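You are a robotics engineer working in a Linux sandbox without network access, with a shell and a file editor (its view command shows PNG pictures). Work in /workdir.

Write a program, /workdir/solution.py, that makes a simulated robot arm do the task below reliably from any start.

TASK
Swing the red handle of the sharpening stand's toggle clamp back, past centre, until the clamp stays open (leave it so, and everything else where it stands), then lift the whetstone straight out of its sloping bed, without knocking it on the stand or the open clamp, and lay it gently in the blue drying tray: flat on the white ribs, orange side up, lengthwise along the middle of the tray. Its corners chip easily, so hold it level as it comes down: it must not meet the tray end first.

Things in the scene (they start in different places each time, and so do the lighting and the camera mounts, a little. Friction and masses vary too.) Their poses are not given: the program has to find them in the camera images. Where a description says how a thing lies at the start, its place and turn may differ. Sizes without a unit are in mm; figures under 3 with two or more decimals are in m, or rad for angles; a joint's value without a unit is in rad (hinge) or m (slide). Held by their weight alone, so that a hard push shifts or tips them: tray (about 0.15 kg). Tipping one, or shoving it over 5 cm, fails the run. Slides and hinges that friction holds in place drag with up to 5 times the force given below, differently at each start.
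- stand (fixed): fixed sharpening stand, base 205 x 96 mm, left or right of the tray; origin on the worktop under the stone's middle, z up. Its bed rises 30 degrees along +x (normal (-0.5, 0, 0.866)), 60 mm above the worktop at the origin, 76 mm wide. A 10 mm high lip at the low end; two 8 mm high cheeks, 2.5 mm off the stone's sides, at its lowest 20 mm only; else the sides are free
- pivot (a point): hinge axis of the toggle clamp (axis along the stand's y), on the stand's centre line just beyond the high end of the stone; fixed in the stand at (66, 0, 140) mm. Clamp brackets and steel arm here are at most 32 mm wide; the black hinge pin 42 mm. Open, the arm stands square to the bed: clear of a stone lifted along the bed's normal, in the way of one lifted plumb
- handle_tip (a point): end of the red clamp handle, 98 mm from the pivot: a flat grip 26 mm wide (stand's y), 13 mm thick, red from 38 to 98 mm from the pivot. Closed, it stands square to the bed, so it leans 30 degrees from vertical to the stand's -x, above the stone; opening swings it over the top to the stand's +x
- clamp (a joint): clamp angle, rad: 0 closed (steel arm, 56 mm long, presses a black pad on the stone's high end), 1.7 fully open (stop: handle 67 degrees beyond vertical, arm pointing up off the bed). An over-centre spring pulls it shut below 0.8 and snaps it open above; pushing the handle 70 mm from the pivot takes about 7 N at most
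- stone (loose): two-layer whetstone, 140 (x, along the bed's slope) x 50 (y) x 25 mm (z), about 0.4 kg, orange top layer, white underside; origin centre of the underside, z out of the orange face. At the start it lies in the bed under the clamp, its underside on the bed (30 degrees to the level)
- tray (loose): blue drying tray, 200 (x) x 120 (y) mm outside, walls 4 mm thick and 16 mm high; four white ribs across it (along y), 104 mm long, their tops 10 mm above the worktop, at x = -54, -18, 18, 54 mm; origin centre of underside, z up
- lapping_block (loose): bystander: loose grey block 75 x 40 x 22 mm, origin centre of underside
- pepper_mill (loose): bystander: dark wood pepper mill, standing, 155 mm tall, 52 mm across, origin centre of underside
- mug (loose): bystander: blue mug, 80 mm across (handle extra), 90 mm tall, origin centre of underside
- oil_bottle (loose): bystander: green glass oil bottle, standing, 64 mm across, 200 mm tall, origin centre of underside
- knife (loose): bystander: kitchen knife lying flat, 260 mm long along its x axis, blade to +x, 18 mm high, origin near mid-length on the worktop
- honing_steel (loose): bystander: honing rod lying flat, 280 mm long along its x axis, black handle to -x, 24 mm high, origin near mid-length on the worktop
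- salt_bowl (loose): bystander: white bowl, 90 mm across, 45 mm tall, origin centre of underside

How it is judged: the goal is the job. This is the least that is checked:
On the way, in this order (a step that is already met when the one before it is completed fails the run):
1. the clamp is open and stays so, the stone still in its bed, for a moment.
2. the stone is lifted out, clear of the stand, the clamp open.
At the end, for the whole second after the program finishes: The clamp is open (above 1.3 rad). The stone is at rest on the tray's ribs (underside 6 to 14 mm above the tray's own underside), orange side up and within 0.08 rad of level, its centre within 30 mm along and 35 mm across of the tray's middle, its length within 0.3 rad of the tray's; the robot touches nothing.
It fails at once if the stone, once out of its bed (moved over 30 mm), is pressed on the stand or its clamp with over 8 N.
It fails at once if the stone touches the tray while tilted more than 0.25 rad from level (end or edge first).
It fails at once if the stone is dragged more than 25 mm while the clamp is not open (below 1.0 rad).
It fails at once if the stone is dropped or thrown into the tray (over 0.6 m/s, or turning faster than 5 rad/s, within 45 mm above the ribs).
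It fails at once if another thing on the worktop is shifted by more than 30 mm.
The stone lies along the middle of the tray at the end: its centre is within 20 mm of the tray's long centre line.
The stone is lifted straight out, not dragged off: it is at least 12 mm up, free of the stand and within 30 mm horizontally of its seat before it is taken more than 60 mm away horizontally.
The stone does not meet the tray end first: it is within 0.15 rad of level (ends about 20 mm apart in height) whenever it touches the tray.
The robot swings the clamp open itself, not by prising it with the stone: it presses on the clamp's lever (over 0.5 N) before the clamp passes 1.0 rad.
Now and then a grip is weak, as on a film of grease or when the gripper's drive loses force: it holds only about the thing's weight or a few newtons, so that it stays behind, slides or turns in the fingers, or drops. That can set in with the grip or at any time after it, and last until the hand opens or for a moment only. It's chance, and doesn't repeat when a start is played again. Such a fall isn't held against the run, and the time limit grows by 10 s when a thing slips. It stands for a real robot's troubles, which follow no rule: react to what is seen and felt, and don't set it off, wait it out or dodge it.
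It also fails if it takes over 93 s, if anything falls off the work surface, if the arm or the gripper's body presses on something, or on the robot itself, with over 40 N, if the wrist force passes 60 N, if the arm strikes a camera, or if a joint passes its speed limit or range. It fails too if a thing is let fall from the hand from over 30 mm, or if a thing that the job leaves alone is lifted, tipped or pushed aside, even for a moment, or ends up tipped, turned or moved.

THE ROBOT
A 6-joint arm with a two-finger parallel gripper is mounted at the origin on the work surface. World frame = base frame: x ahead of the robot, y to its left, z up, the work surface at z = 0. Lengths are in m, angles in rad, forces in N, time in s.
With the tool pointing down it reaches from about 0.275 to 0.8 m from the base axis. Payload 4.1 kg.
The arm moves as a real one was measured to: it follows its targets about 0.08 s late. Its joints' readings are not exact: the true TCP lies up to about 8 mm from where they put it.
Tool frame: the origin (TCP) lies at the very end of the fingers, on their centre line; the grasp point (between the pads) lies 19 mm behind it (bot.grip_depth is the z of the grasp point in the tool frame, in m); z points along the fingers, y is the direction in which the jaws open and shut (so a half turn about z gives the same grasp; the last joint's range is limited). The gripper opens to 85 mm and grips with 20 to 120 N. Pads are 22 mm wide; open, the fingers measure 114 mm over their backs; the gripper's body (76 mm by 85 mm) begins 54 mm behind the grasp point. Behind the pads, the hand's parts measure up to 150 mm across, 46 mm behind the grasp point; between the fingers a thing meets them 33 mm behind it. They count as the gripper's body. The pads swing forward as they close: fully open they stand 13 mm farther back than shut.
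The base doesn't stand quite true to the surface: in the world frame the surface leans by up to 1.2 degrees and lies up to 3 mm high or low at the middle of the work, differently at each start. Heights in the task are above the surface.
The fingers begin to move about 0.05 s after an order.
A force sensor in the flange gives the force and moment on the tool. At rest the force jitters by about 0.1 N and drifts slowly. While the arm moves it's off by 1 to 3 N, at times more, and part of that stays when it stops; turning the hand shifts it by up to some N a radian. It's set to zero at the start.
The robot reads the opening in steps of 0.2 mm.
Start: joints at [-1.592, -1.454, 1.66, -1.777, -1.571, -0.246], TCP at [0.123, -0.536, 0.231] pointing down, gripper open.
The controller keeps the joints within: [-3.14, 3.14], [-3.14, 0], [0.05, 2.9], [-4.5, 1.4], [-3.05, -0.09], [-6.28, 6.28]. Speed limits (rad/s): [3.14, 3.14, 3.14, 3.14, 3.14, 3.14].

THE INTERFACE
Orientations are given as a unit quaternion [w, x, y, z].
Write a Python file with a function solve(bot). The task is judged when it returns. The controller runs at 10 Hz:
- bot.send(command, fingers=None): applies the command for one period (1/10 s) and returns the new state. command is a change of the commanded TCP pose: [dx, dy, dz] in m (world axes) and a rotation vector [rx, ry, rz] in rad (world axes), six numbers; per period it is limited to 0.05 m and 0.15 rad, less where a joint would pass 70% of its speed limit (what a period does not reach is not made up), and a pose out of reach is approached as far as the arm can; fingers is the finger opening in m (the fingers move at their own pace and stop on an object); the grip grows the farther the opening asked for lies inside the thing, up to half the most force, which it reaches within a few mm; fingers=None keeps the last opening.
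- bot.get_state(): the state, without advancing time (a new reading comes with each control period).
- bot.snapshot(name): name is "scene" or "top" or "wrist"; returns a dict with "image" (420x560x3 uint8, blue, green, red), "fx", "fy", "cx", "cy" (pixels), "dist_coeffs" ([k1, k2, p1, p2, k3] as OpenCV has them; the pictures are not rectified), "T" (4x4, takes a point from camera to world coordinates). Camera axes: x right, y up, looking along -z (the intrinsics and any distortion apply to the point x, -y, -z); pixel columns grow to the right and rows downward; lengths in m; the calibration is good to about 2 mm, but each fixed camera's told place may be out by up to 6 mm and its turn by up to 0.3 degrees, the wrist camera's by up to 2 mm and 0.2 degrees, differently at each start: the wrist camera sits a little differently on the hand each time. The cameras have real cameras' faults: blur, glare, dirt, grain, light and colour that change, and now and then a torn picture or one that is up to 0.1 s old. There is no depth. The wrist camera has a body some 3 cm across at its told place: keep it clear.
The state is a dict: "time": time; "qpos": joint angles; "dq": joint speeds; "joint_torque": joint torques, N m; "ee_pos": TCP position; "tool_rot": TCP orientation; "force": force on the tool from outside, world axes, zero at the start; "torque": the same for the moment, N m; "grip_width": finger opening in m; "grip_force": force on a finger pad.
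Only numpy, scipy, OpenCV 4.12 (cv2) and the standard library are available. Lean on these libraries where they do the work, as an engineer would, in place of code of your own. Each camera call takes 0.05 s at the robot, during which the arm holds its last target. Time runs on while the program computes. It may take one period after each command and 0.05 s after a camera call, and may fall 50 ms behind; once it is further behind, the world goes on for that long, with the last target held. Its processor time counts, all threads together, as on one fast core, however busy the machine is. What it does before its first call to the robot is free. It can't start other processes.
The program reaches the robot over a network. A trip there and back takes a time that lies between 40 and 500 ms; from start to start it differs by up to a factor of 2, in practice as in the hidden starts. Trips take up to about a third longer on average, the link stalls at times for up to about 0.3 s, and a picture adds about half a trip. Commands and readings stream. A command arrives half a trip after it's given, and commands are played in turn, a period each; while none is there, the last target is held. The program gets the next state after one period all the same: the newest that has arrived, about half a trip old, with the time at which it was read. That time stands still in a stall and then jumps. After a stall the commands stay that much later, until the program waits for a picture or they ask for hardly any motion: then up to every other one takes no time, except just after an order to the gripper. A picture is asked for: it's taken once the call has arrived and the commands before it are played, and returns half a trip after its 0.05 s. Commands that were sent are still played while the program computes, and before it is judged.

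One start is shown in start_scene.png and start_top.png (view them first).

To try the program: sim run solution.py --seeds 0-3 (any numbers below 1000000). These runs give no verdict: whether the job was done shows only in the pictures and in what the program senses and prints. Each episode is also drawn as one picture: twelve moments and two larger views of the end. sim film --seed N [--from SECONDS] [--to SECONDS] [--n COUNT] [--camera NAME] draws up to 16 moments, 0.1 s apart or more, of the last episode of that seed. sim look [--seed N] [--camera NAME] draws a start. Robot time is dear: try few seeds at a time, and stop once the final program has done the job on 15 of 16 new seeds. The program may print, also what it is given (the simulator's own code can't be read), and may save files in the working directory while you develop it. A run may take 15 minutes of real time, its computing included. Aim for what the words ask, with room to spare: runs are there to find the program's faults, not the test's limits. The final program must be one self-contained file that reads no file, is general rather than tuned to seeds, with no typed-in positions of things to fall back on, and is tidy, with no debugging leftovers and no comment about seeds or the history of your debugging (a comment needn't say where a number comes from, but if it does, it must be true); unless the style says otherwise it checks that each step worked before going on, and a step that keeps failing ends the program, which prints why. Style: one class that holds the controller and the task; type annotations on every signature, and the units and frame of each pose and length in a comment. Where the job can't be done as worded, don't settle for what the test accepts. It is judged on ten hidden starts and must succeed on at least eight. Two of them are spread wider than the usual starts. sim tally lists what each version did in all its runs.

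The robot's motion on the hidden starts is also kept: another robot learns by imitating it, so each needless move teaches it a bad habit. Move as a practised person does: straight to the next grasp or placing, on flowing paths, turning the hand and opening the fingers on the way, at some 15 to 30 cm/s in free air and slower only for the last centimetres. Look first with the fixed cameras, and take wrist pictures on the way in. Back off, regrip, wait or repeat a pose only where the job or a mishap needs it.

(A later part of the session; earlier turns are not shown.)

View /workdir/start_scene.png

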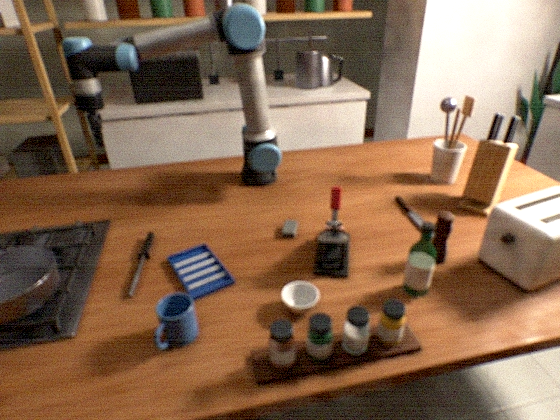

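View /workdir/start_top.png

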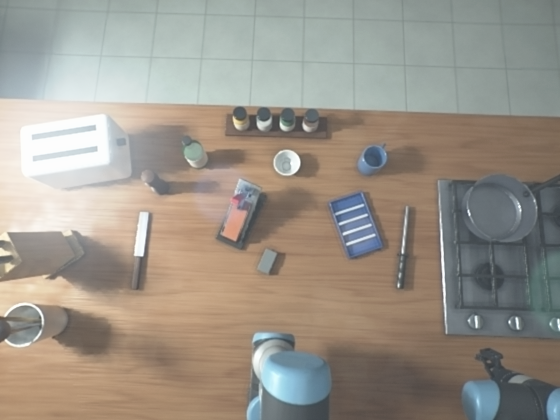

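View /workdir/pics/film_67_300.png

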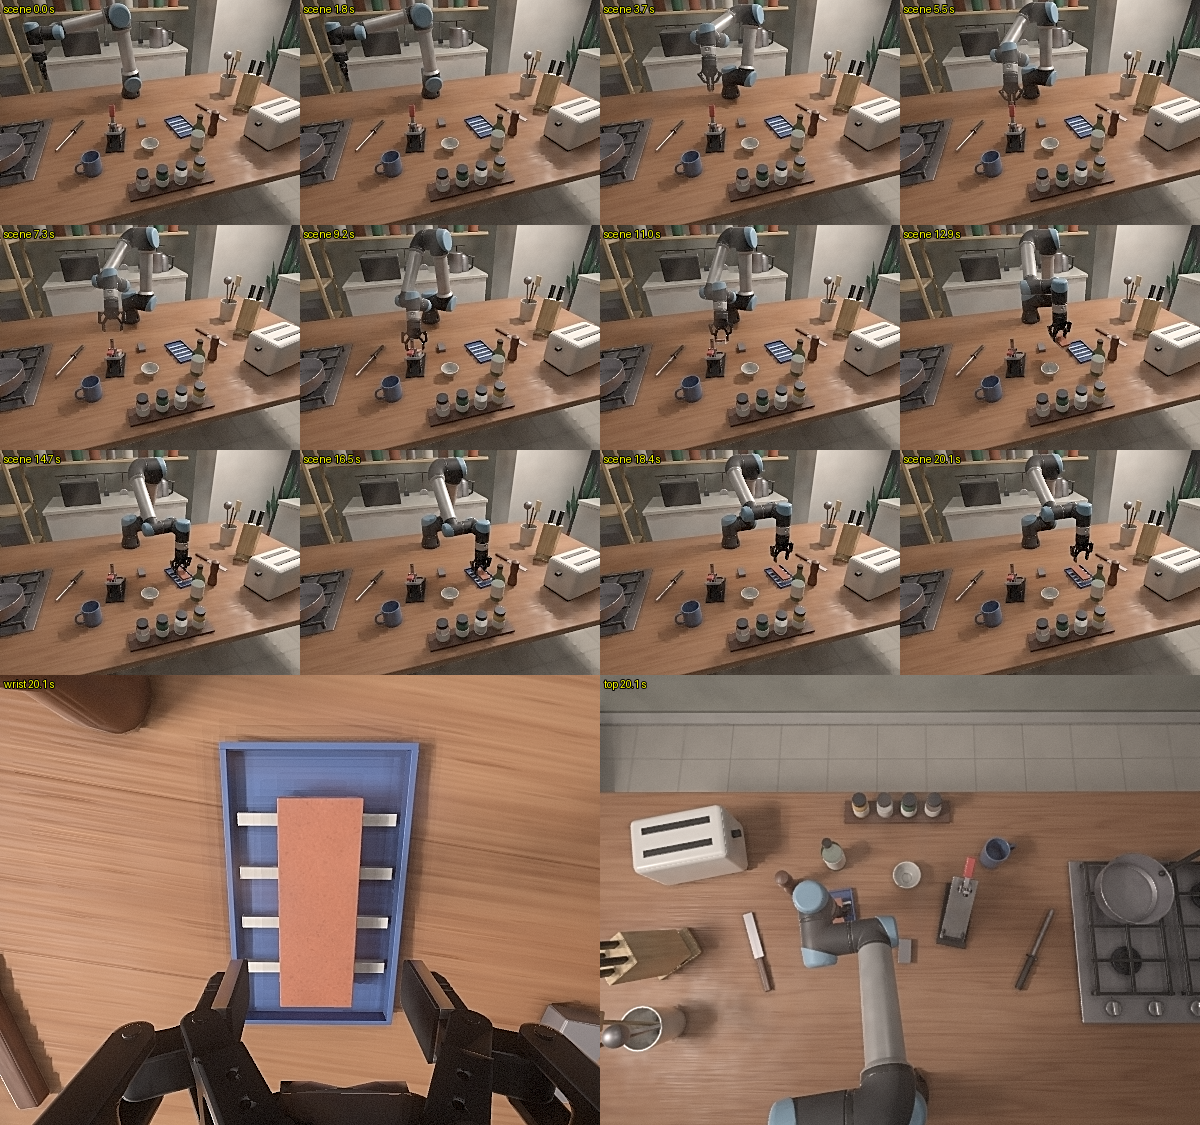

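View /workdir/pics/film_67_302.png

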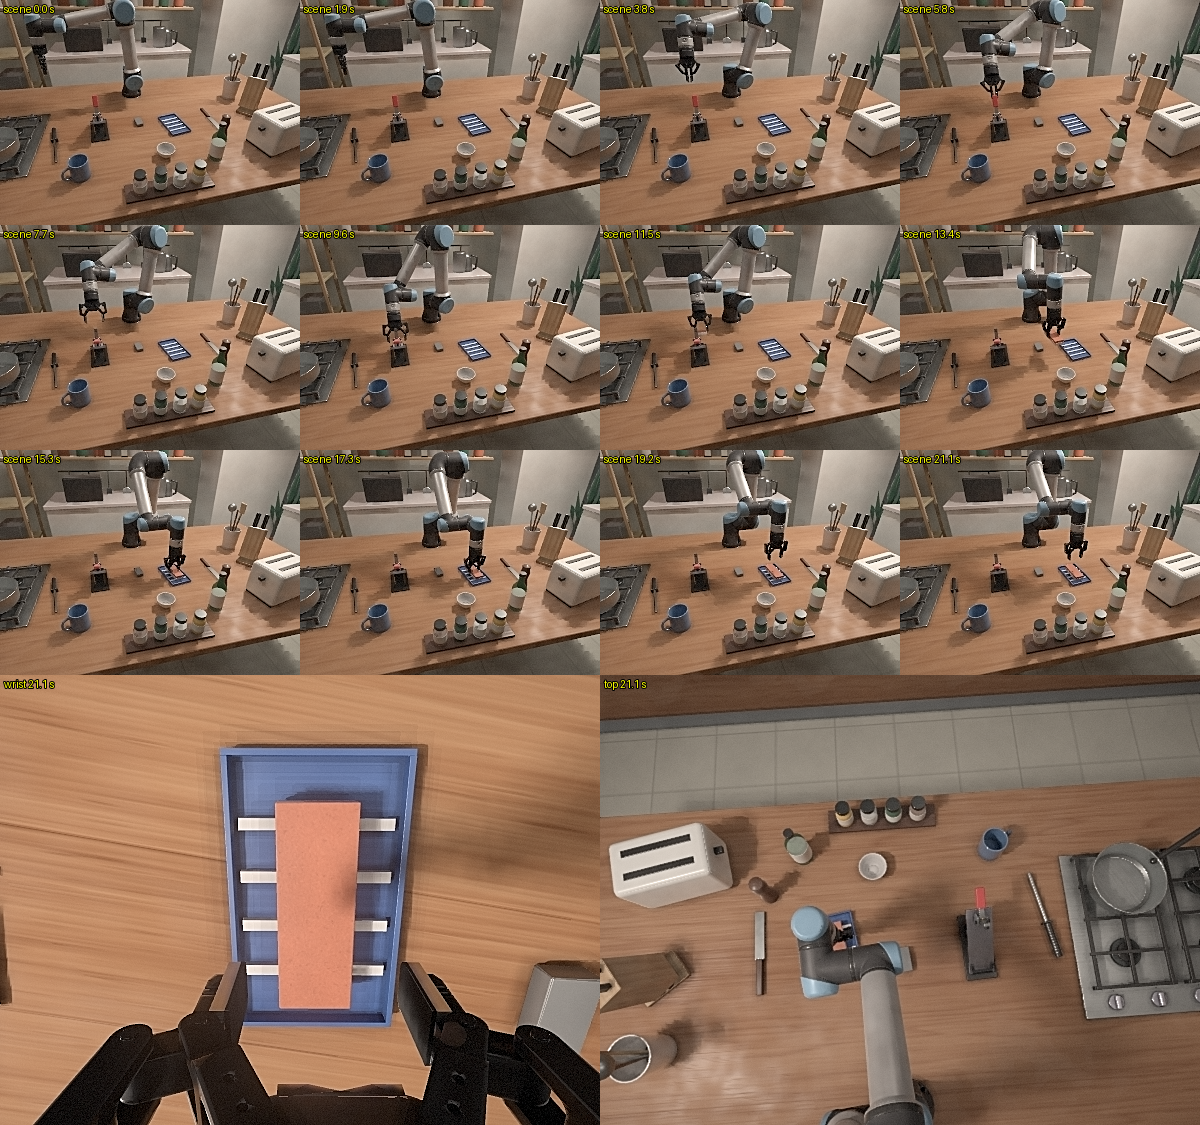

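```bash
cd /workdir && sim run solution.py --seeds 304-309
```

```text
seed 304: ran (21.82 s, 0.62 s of it while the program computed)
  peaks (forces smoothed over 0.04 s; joint_speed as a share of its limit): {'wrist_N': 13.63, 'joint_speed': 0.28}
  printed:
      0.8 s  stand at [0.475 0.315] (match 0.91), tray at [ 0.44 -0.1 ] (match 0.96)
      9.6 s  the clamp is open
     18.6 s  touched down -4.2 mm from where due
     20.3 s  stone, from the tray's middle: +3 mm along, -2 mm across, 11 mm up, turned 0.00 rad, tilted 0.01 rad
     20.3 s  done
seed 305: ran (19.12 s, 0.68 s of it while the program computed)
  peaks (forces smoothed over 0.04 s; joint_speed as a share of its limit): {'wrist_N': 17.0, 'joint_speed': 0.43}
  printed:
      0.9 s  stand at [ 0.43 -0.22] (match 0.90), tray at [0.48  0.195] (match 0.97)
      7.8 s  the clamp is open
     15.8 s  touched down -1.1 mm from where due
     17.5 s  stone, from the tray's middle: -2 mm along, +1 mm across, 9 mm up, turned 0.00 rad, tilted 0.00 rad
     17.5 s  done
seed 306: ran (20.09 s, 0.66 s of it while the program computed)
  peaks (forces smoothed over 0.04 s; joint_speed as a share of its limit): {'wrist_N': 13.17, 'joint_speed': 0.36}
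  printed:
      1.0 s  stand at [ 0.585 -0.1  ] (match 0.93), tray at [0.51  0.265] (match 0.93)
      8.3 s  the clamp is open
     16.8 s  touched down -0.9 mm from where due
     18.5 s  stone, from the tray's middle: -2 mm along, -1 mm across, 10 mm up, turned 0.00 rad, tilted 0.00 rad
     18.5 s  done
seed 307: ran (18.27 s, 0.59 s of it while the program computed)
  peaks (forces smoothed over 0.04 s; joint_speed as a share of its limit): {'wrist_N': 29.23, 'joint_speed': 0.28}
  printed:
      0.7 s  stand at [0.435 0.17 ] (match 0.92), tray at [ 0.4  -0.27] (match 0.95)
      8.5 s  the clamp is open
     15.2 s  touched down +1.9 mm from where due
     16.8 s  stone, from the tray's middle: +1 mm along, +1 mm across, 10 mm up, turned 0.00 rad, tilted 0.01 rad
     16.8 s  done
seed 308: ran (20.29 s, 0.71 s of it while the program computed)
  peaks (forces smoothed over 0.04 s; joint_speed as a share of its limit): {'wrist_N': 18.67, 'joint_speed': 0.53}
  printed:
      1.0 s  stand at [ 0.355 -0.255] (match 0.88), tray at [0.385 0.185] (match 0.95)
      8.2 s  the clamp is open
     16.9 s  touched down -1.7 mm from where due
     18.7 s  stone, from the tray's middle: -1 mm along, +1 mm across, 10 mm up, turned 0.00 rad, tilted 0.00 rad
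     18.7 s  done
seed 309: ran (19.97 s, 0.58 s of it while the program computed)
  peaks (forces smoothed over 0.04 s; joint_speed as a share of its limit): {'wrist_N': 20.82, 'joint_speed': 0.28}
  printed:
      0.8 s  stand at [0.495 0.075] (match 0.93), tray at [ 0.495 -0.285] (match 0.95)
      8.3 s  the clamp is open
     16.7 s  touched down -2.9 mm from where due
     18.4 s  stone, from the tray's middle: +1 mm along, +1 mm across, 10 mm up, turned 0.01 rad, tilted 0.00 rad
     18.4 s  done
seed 304 drawn, picture: /workdir/pics/film_73_304.png
seed 305 drawn, picture: /workdir/pics/film_73_305.png
seed 306 drawn, picture: /workdir/pics/film_73_306.png
seed 307 drawn, picture: /workdir/pics/film_73_307.png
seed 308 drawn, picture: /workdir/pics/film_73_308.png
seed 309 drawn, picture: /workdir/pics/film_73_309.png
6 run
```

View /workdir/pics/film_73_307.png

```bash
cd /workdir && sim film --seed 307 --from 9.5 --to 15.5 --n 16 --camera wrist; sim run solution.py --seeds 310-315
```

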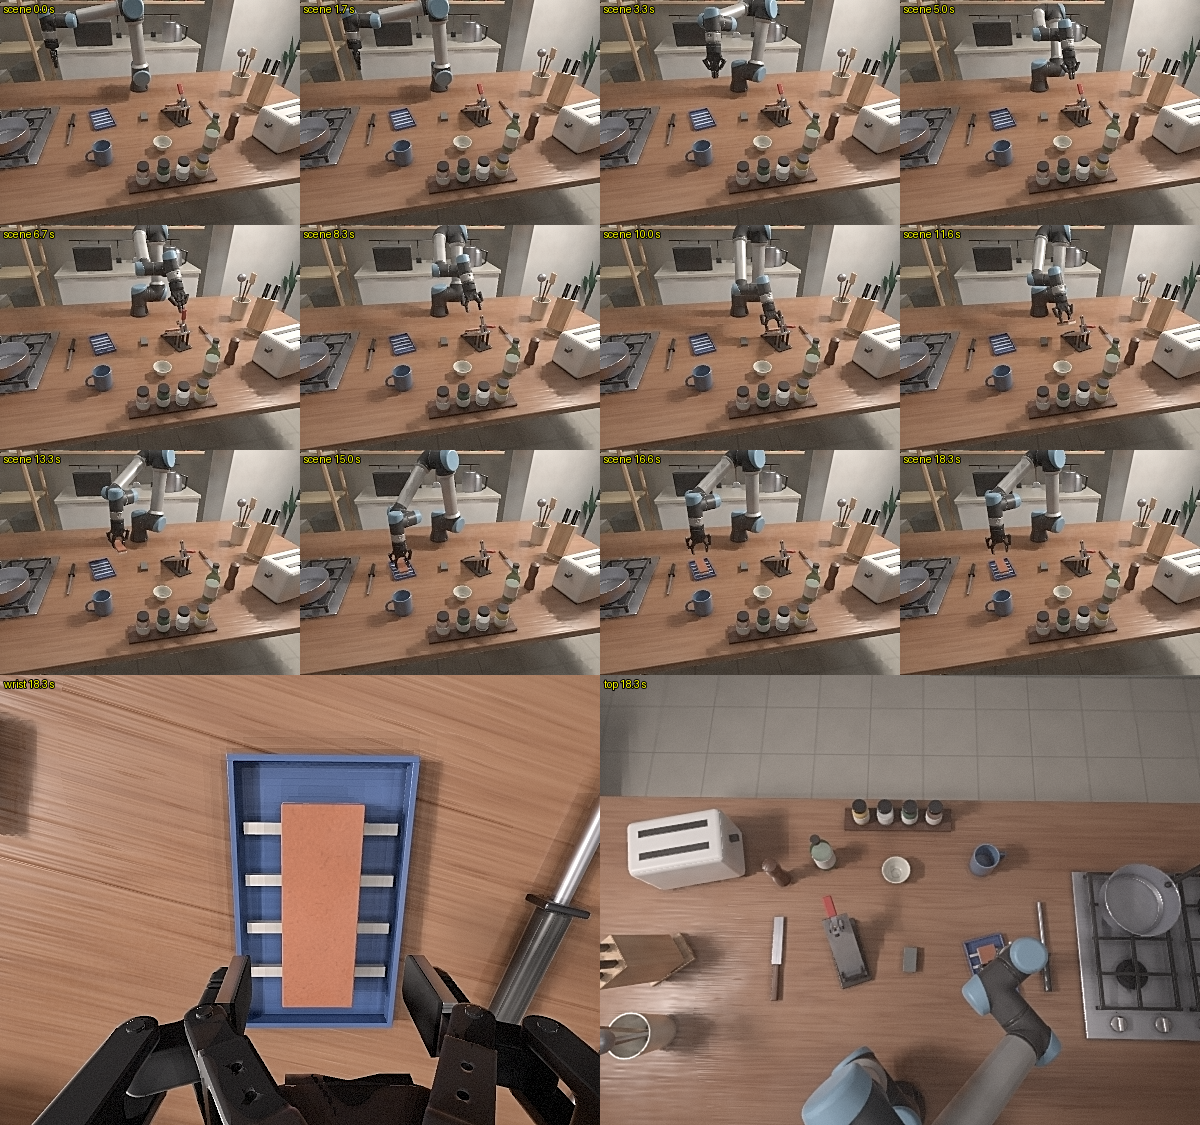

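```text
picture: /workdir/pics/part_13_307.png
seed 310: ran (21.47 s, 0.66 s of it while the program computed)
  peaks (forces smoothed over 0.04 s; joint_speed as a share of its limit): {'wrist_N': 15.38, 'joint_speed': 0.32}
  printed:
      0.8 s  stand at [0.515 0.335] (match 0.92), tray at [ 0.495 -0.115] (match 0.96)
      9.7 s  the clamp is open
     18.3 s  touched down -3.4 mm from where due
     19.9 s  stone, from the tray's middle: +2 mm along, -1 mm across, 11 mm up, turned 0.00 rad, tilted 0.00 rad
     19.9 s  done
seed 311: ran (20.92 s, 0.59 s of it while the program computed)
  peaks (forces smoothed over 0.04 s; joint_speed as a share of its limit): {'wrist_N': 13.19, 'joint_speed': 0.31}
  printed:
      0.9 s  stand at [0.53  0.315] (match 0.91), tray at [ 0.525 -0.075] (match 0.96)
      9.5 s  the clamp is open
     17.8 s  touched down -3.4 mm from where due
     19.4 s  stone, from the tray's middle: +3 mm along, -1 mm across, 11 mm up, turned 0.00 rad, tilted 0.01 rad
     19.4 s  done
seed 312: ran (20.36 s, 0.59 s of it while the program computed)
  peaks (forces smoothed over 0.04 s; joint_speed as a share of its limit): {'wrist_N': 19.8, 'joint_speed': 0.36}
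  printed:
      0.9 s  stand at [0.53  0.085] (match 0.93), tray at [ 0.53  -0.325] (match 0.98)
      8.9 s  the clamp is open
     17.1 s  touched down -1.2 mm from where due
     18.8 s  stone, from the tray's middle: +1 mm along, -1 mm across, 10 mm up, turned 0.00 rad, tilted 0.01 rad
     18.8 s  done
seed 313: ran (18.87 s, 0.68 s of it while the program computed)
  peaks (forces smoothed over 0.04 s; joint_speed as a share of its limit): {'wrist_N': 22.83, 'joint_speed': 0.4}
  printed:
      0.7 s  stand at [0.435 0.165] (match 0.92), tray at [ 0.435 -0.25 ] (match 0.97)
      8.8 s  the clamp is open
     15.8 s  touched down -0.3 mm from where due
     17.4 s  stone, from the tray's middle: +1 mm along, -1 mm across, 10 mm up, turned 0.00 rad, tilted 0.00 rad
     17.4 s  done
seed 314: ran (19.53 s, 0.72 s of it while the program computed)
  peaks (forces smoothed over 0.04 s; joint_speed as a share of its limit): {'wrist_N': 12.03, 'joint_speed': 0.45}
  printed:
      0.8 s  stand at [ 0.43  -0.335] (match 0.88), tray at [0.49 0.1 ] (match 0.95)
      7.4 s  the clamp is open
     16.4 s  touched down -4.1 mm from where due
     18.0 s  stone, from the tray's middle: -1 mm along, +1 mm across, 11 mm up, turned 0.00 rad, tilted 0.00 rad
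     18.0 s  done
seed 315: ran (18.37 s, 0.56 s of it while the program computed)
  peaks (forces smoothed over 0.04 s; joint_speed as a share of its limit): {'wrist_N': 18.51, 'joint_speed': 0.34}
  printed:
      0.7 s  stand at [0.525 0.155] (match 0.94), tray at [ 0.54 -0.26] (match 0.97)
      8.5 s  the clamp is open
     15.2 s  touched down +0.4 mm from where due
     16.8 s  stone, from the tray's middle: +0 mm along, -1 mm across, 10 mm up, turned 0.00 rad, tilted 0.00 rad
     16.8 s  done
seed 310 drawn, picture: /workdir/pics/film_79_310.png
seed 311 drawn, picture: /workdir/pics/film_79_311.png
seed 312 drawn, picture: /workdir/pics/film_79_312.png
seed 313 drawn, picture: /workdir/pics/film_79_313.png
seed 314 drawn, picture: /workdir/pics/film_79_314.png
seed 315 drawn, picture: /workdir/pics/film_79_315.png
6 run
```

View /workdir/pics/part_13_307.png

```bash
cd /workdir && python3 - <<'E'
import cv2,glob,numpy as np
T=[]
for s in range(300,316):
    im=cv2.imread(glob.glob(f'pics/film_*_{s}.png')[-1])[675:]
    im=cv2.resize(im,(600,225),interpolation=cv2.INTER_AREA);cv2.putText(im,str(s),(250,20),0,.7,(0,255,255),2);T.append(im)
T+= [np.zeros_like(T[0])]*2
cv2.imwrite('m.png',np.vstack([np.hstack(T[i:i+3]) for i in range(0,18,3)]))
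E
sim tally | tail -3
```

View /workdir/m.png

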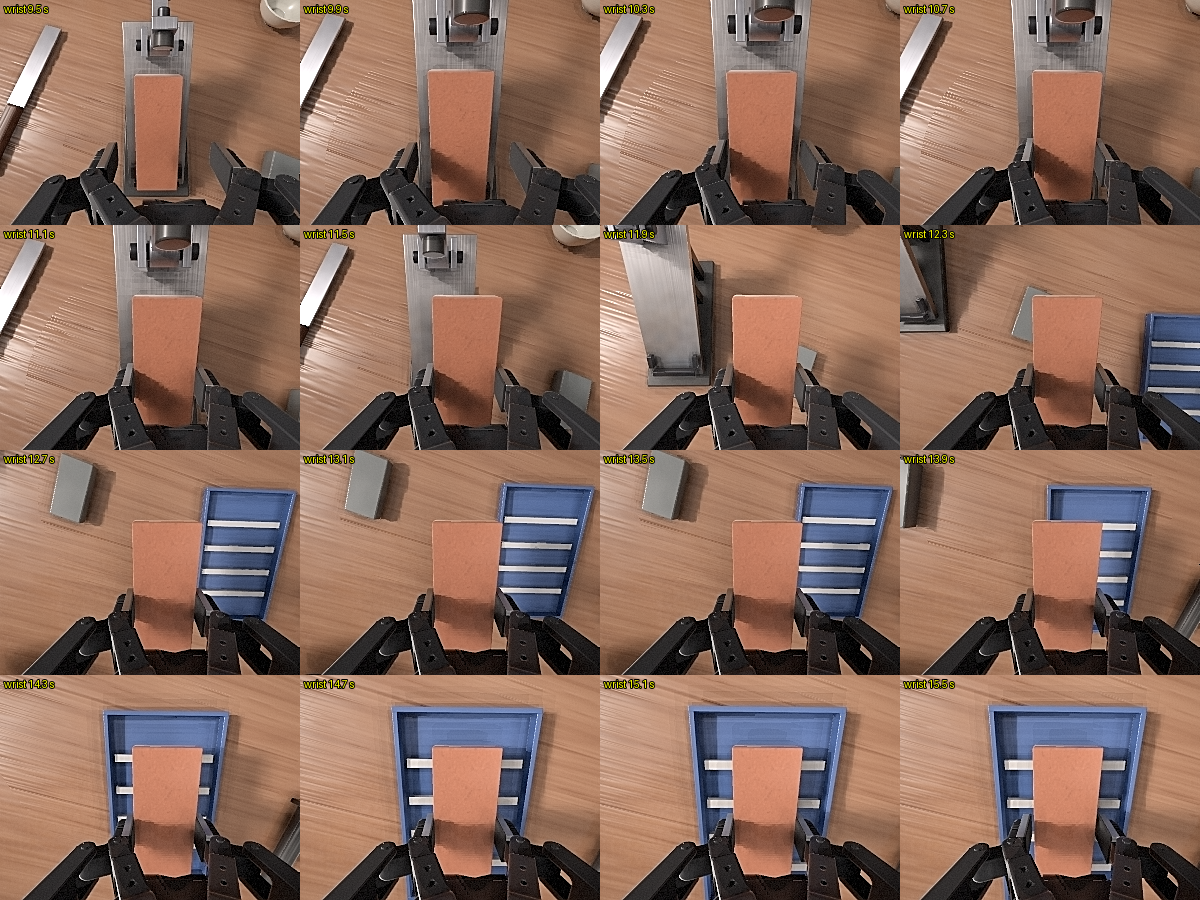

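```text
version 13, dev.py: 4 runs, on seeds 208,230,239,249; peak wrist force 48 N, highest fall 0 mm, largest shift of a thing to be left alone 0 mm
version 14, dev.py: 2 runs, on seeds 216,230; peak wrist force 21 N, highest fall 0 mm, largest shift of a thing to be left alone 0 mm
version 15, solution.py as it stands: 16 runs, on seeds 300-315; peak wrist force 29 N, highest fall 0 mm, largest shift of a thing to be left alone 0 mm
```

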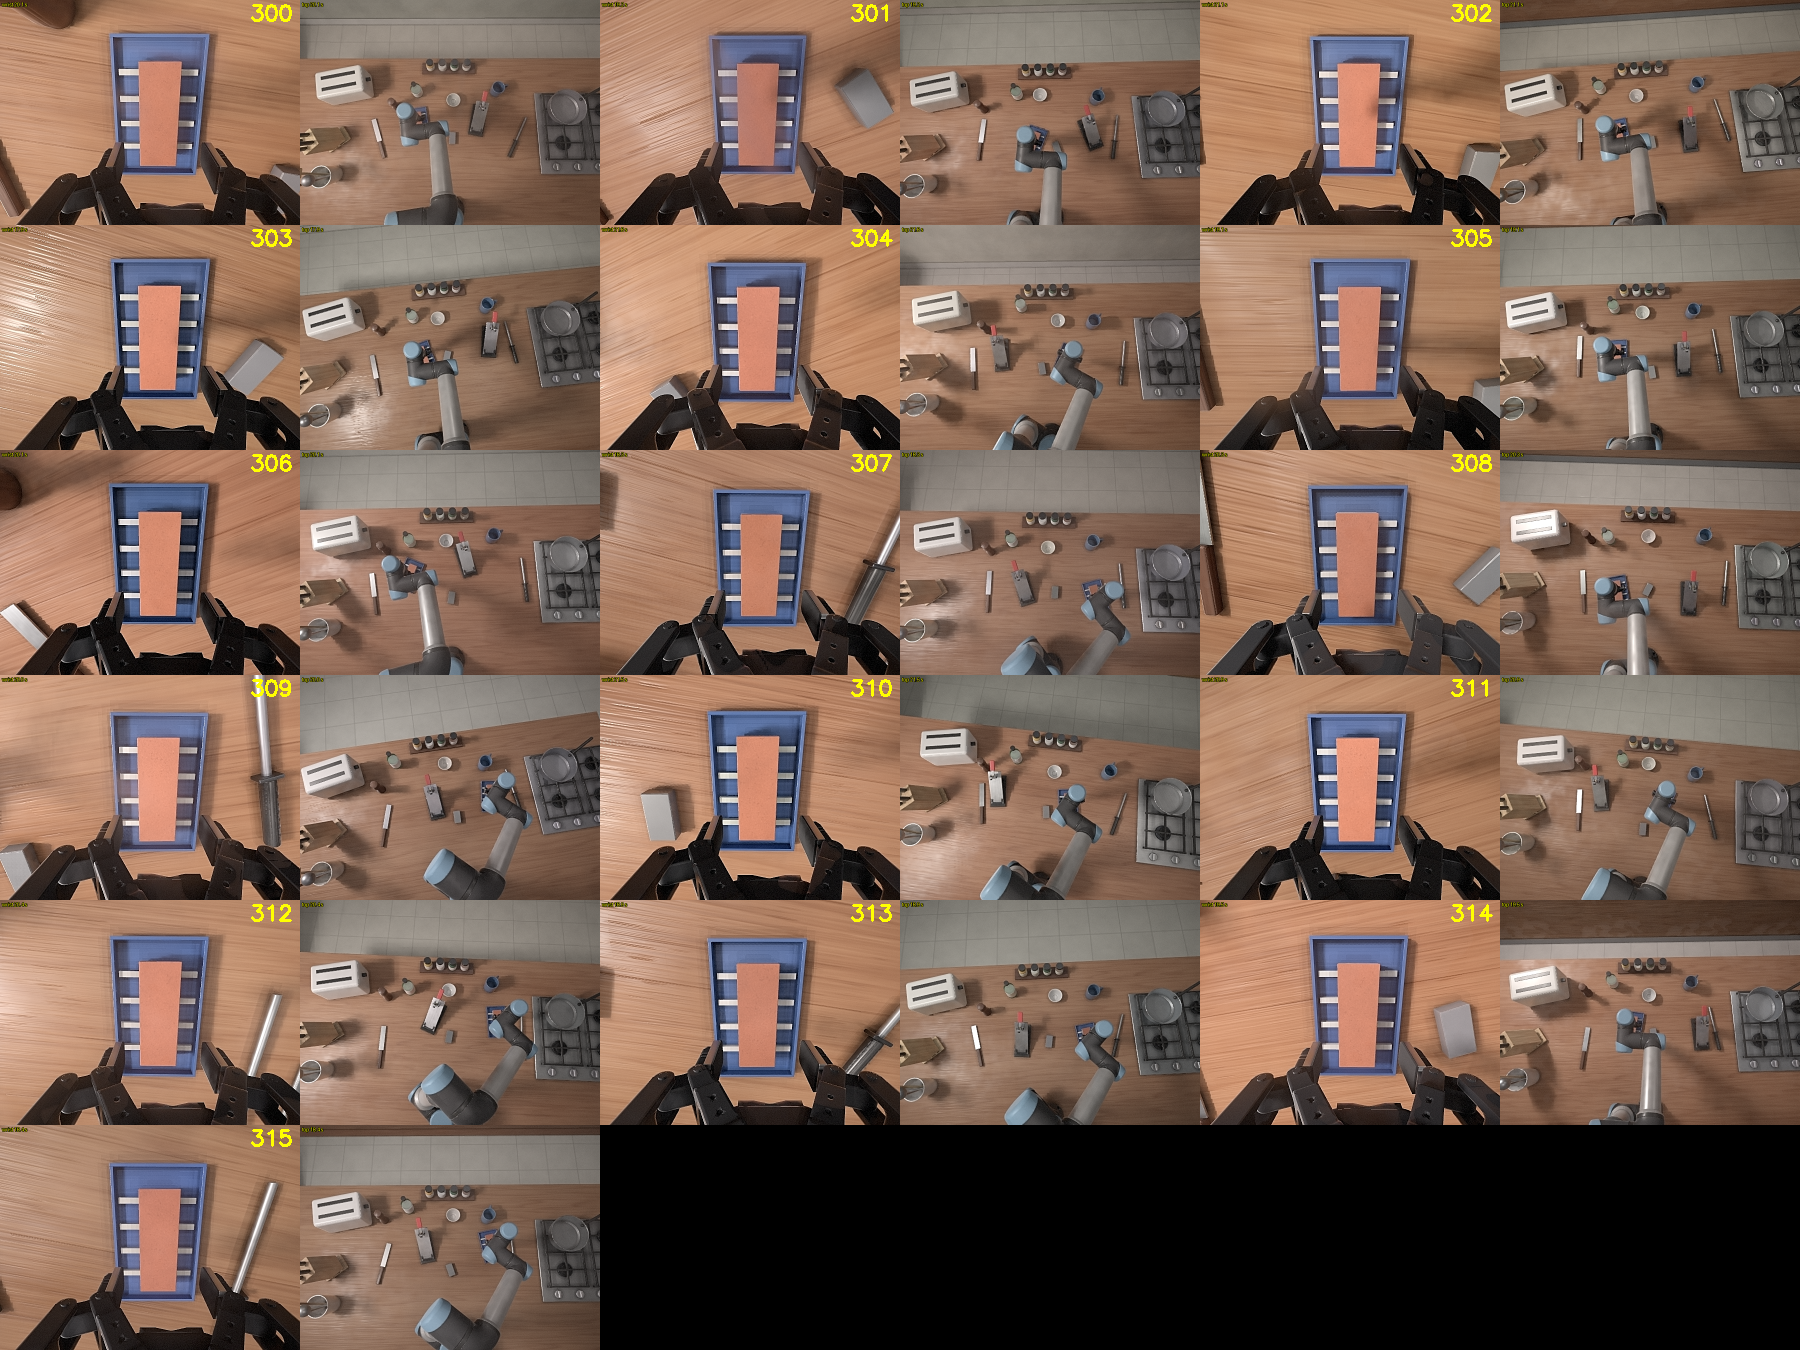

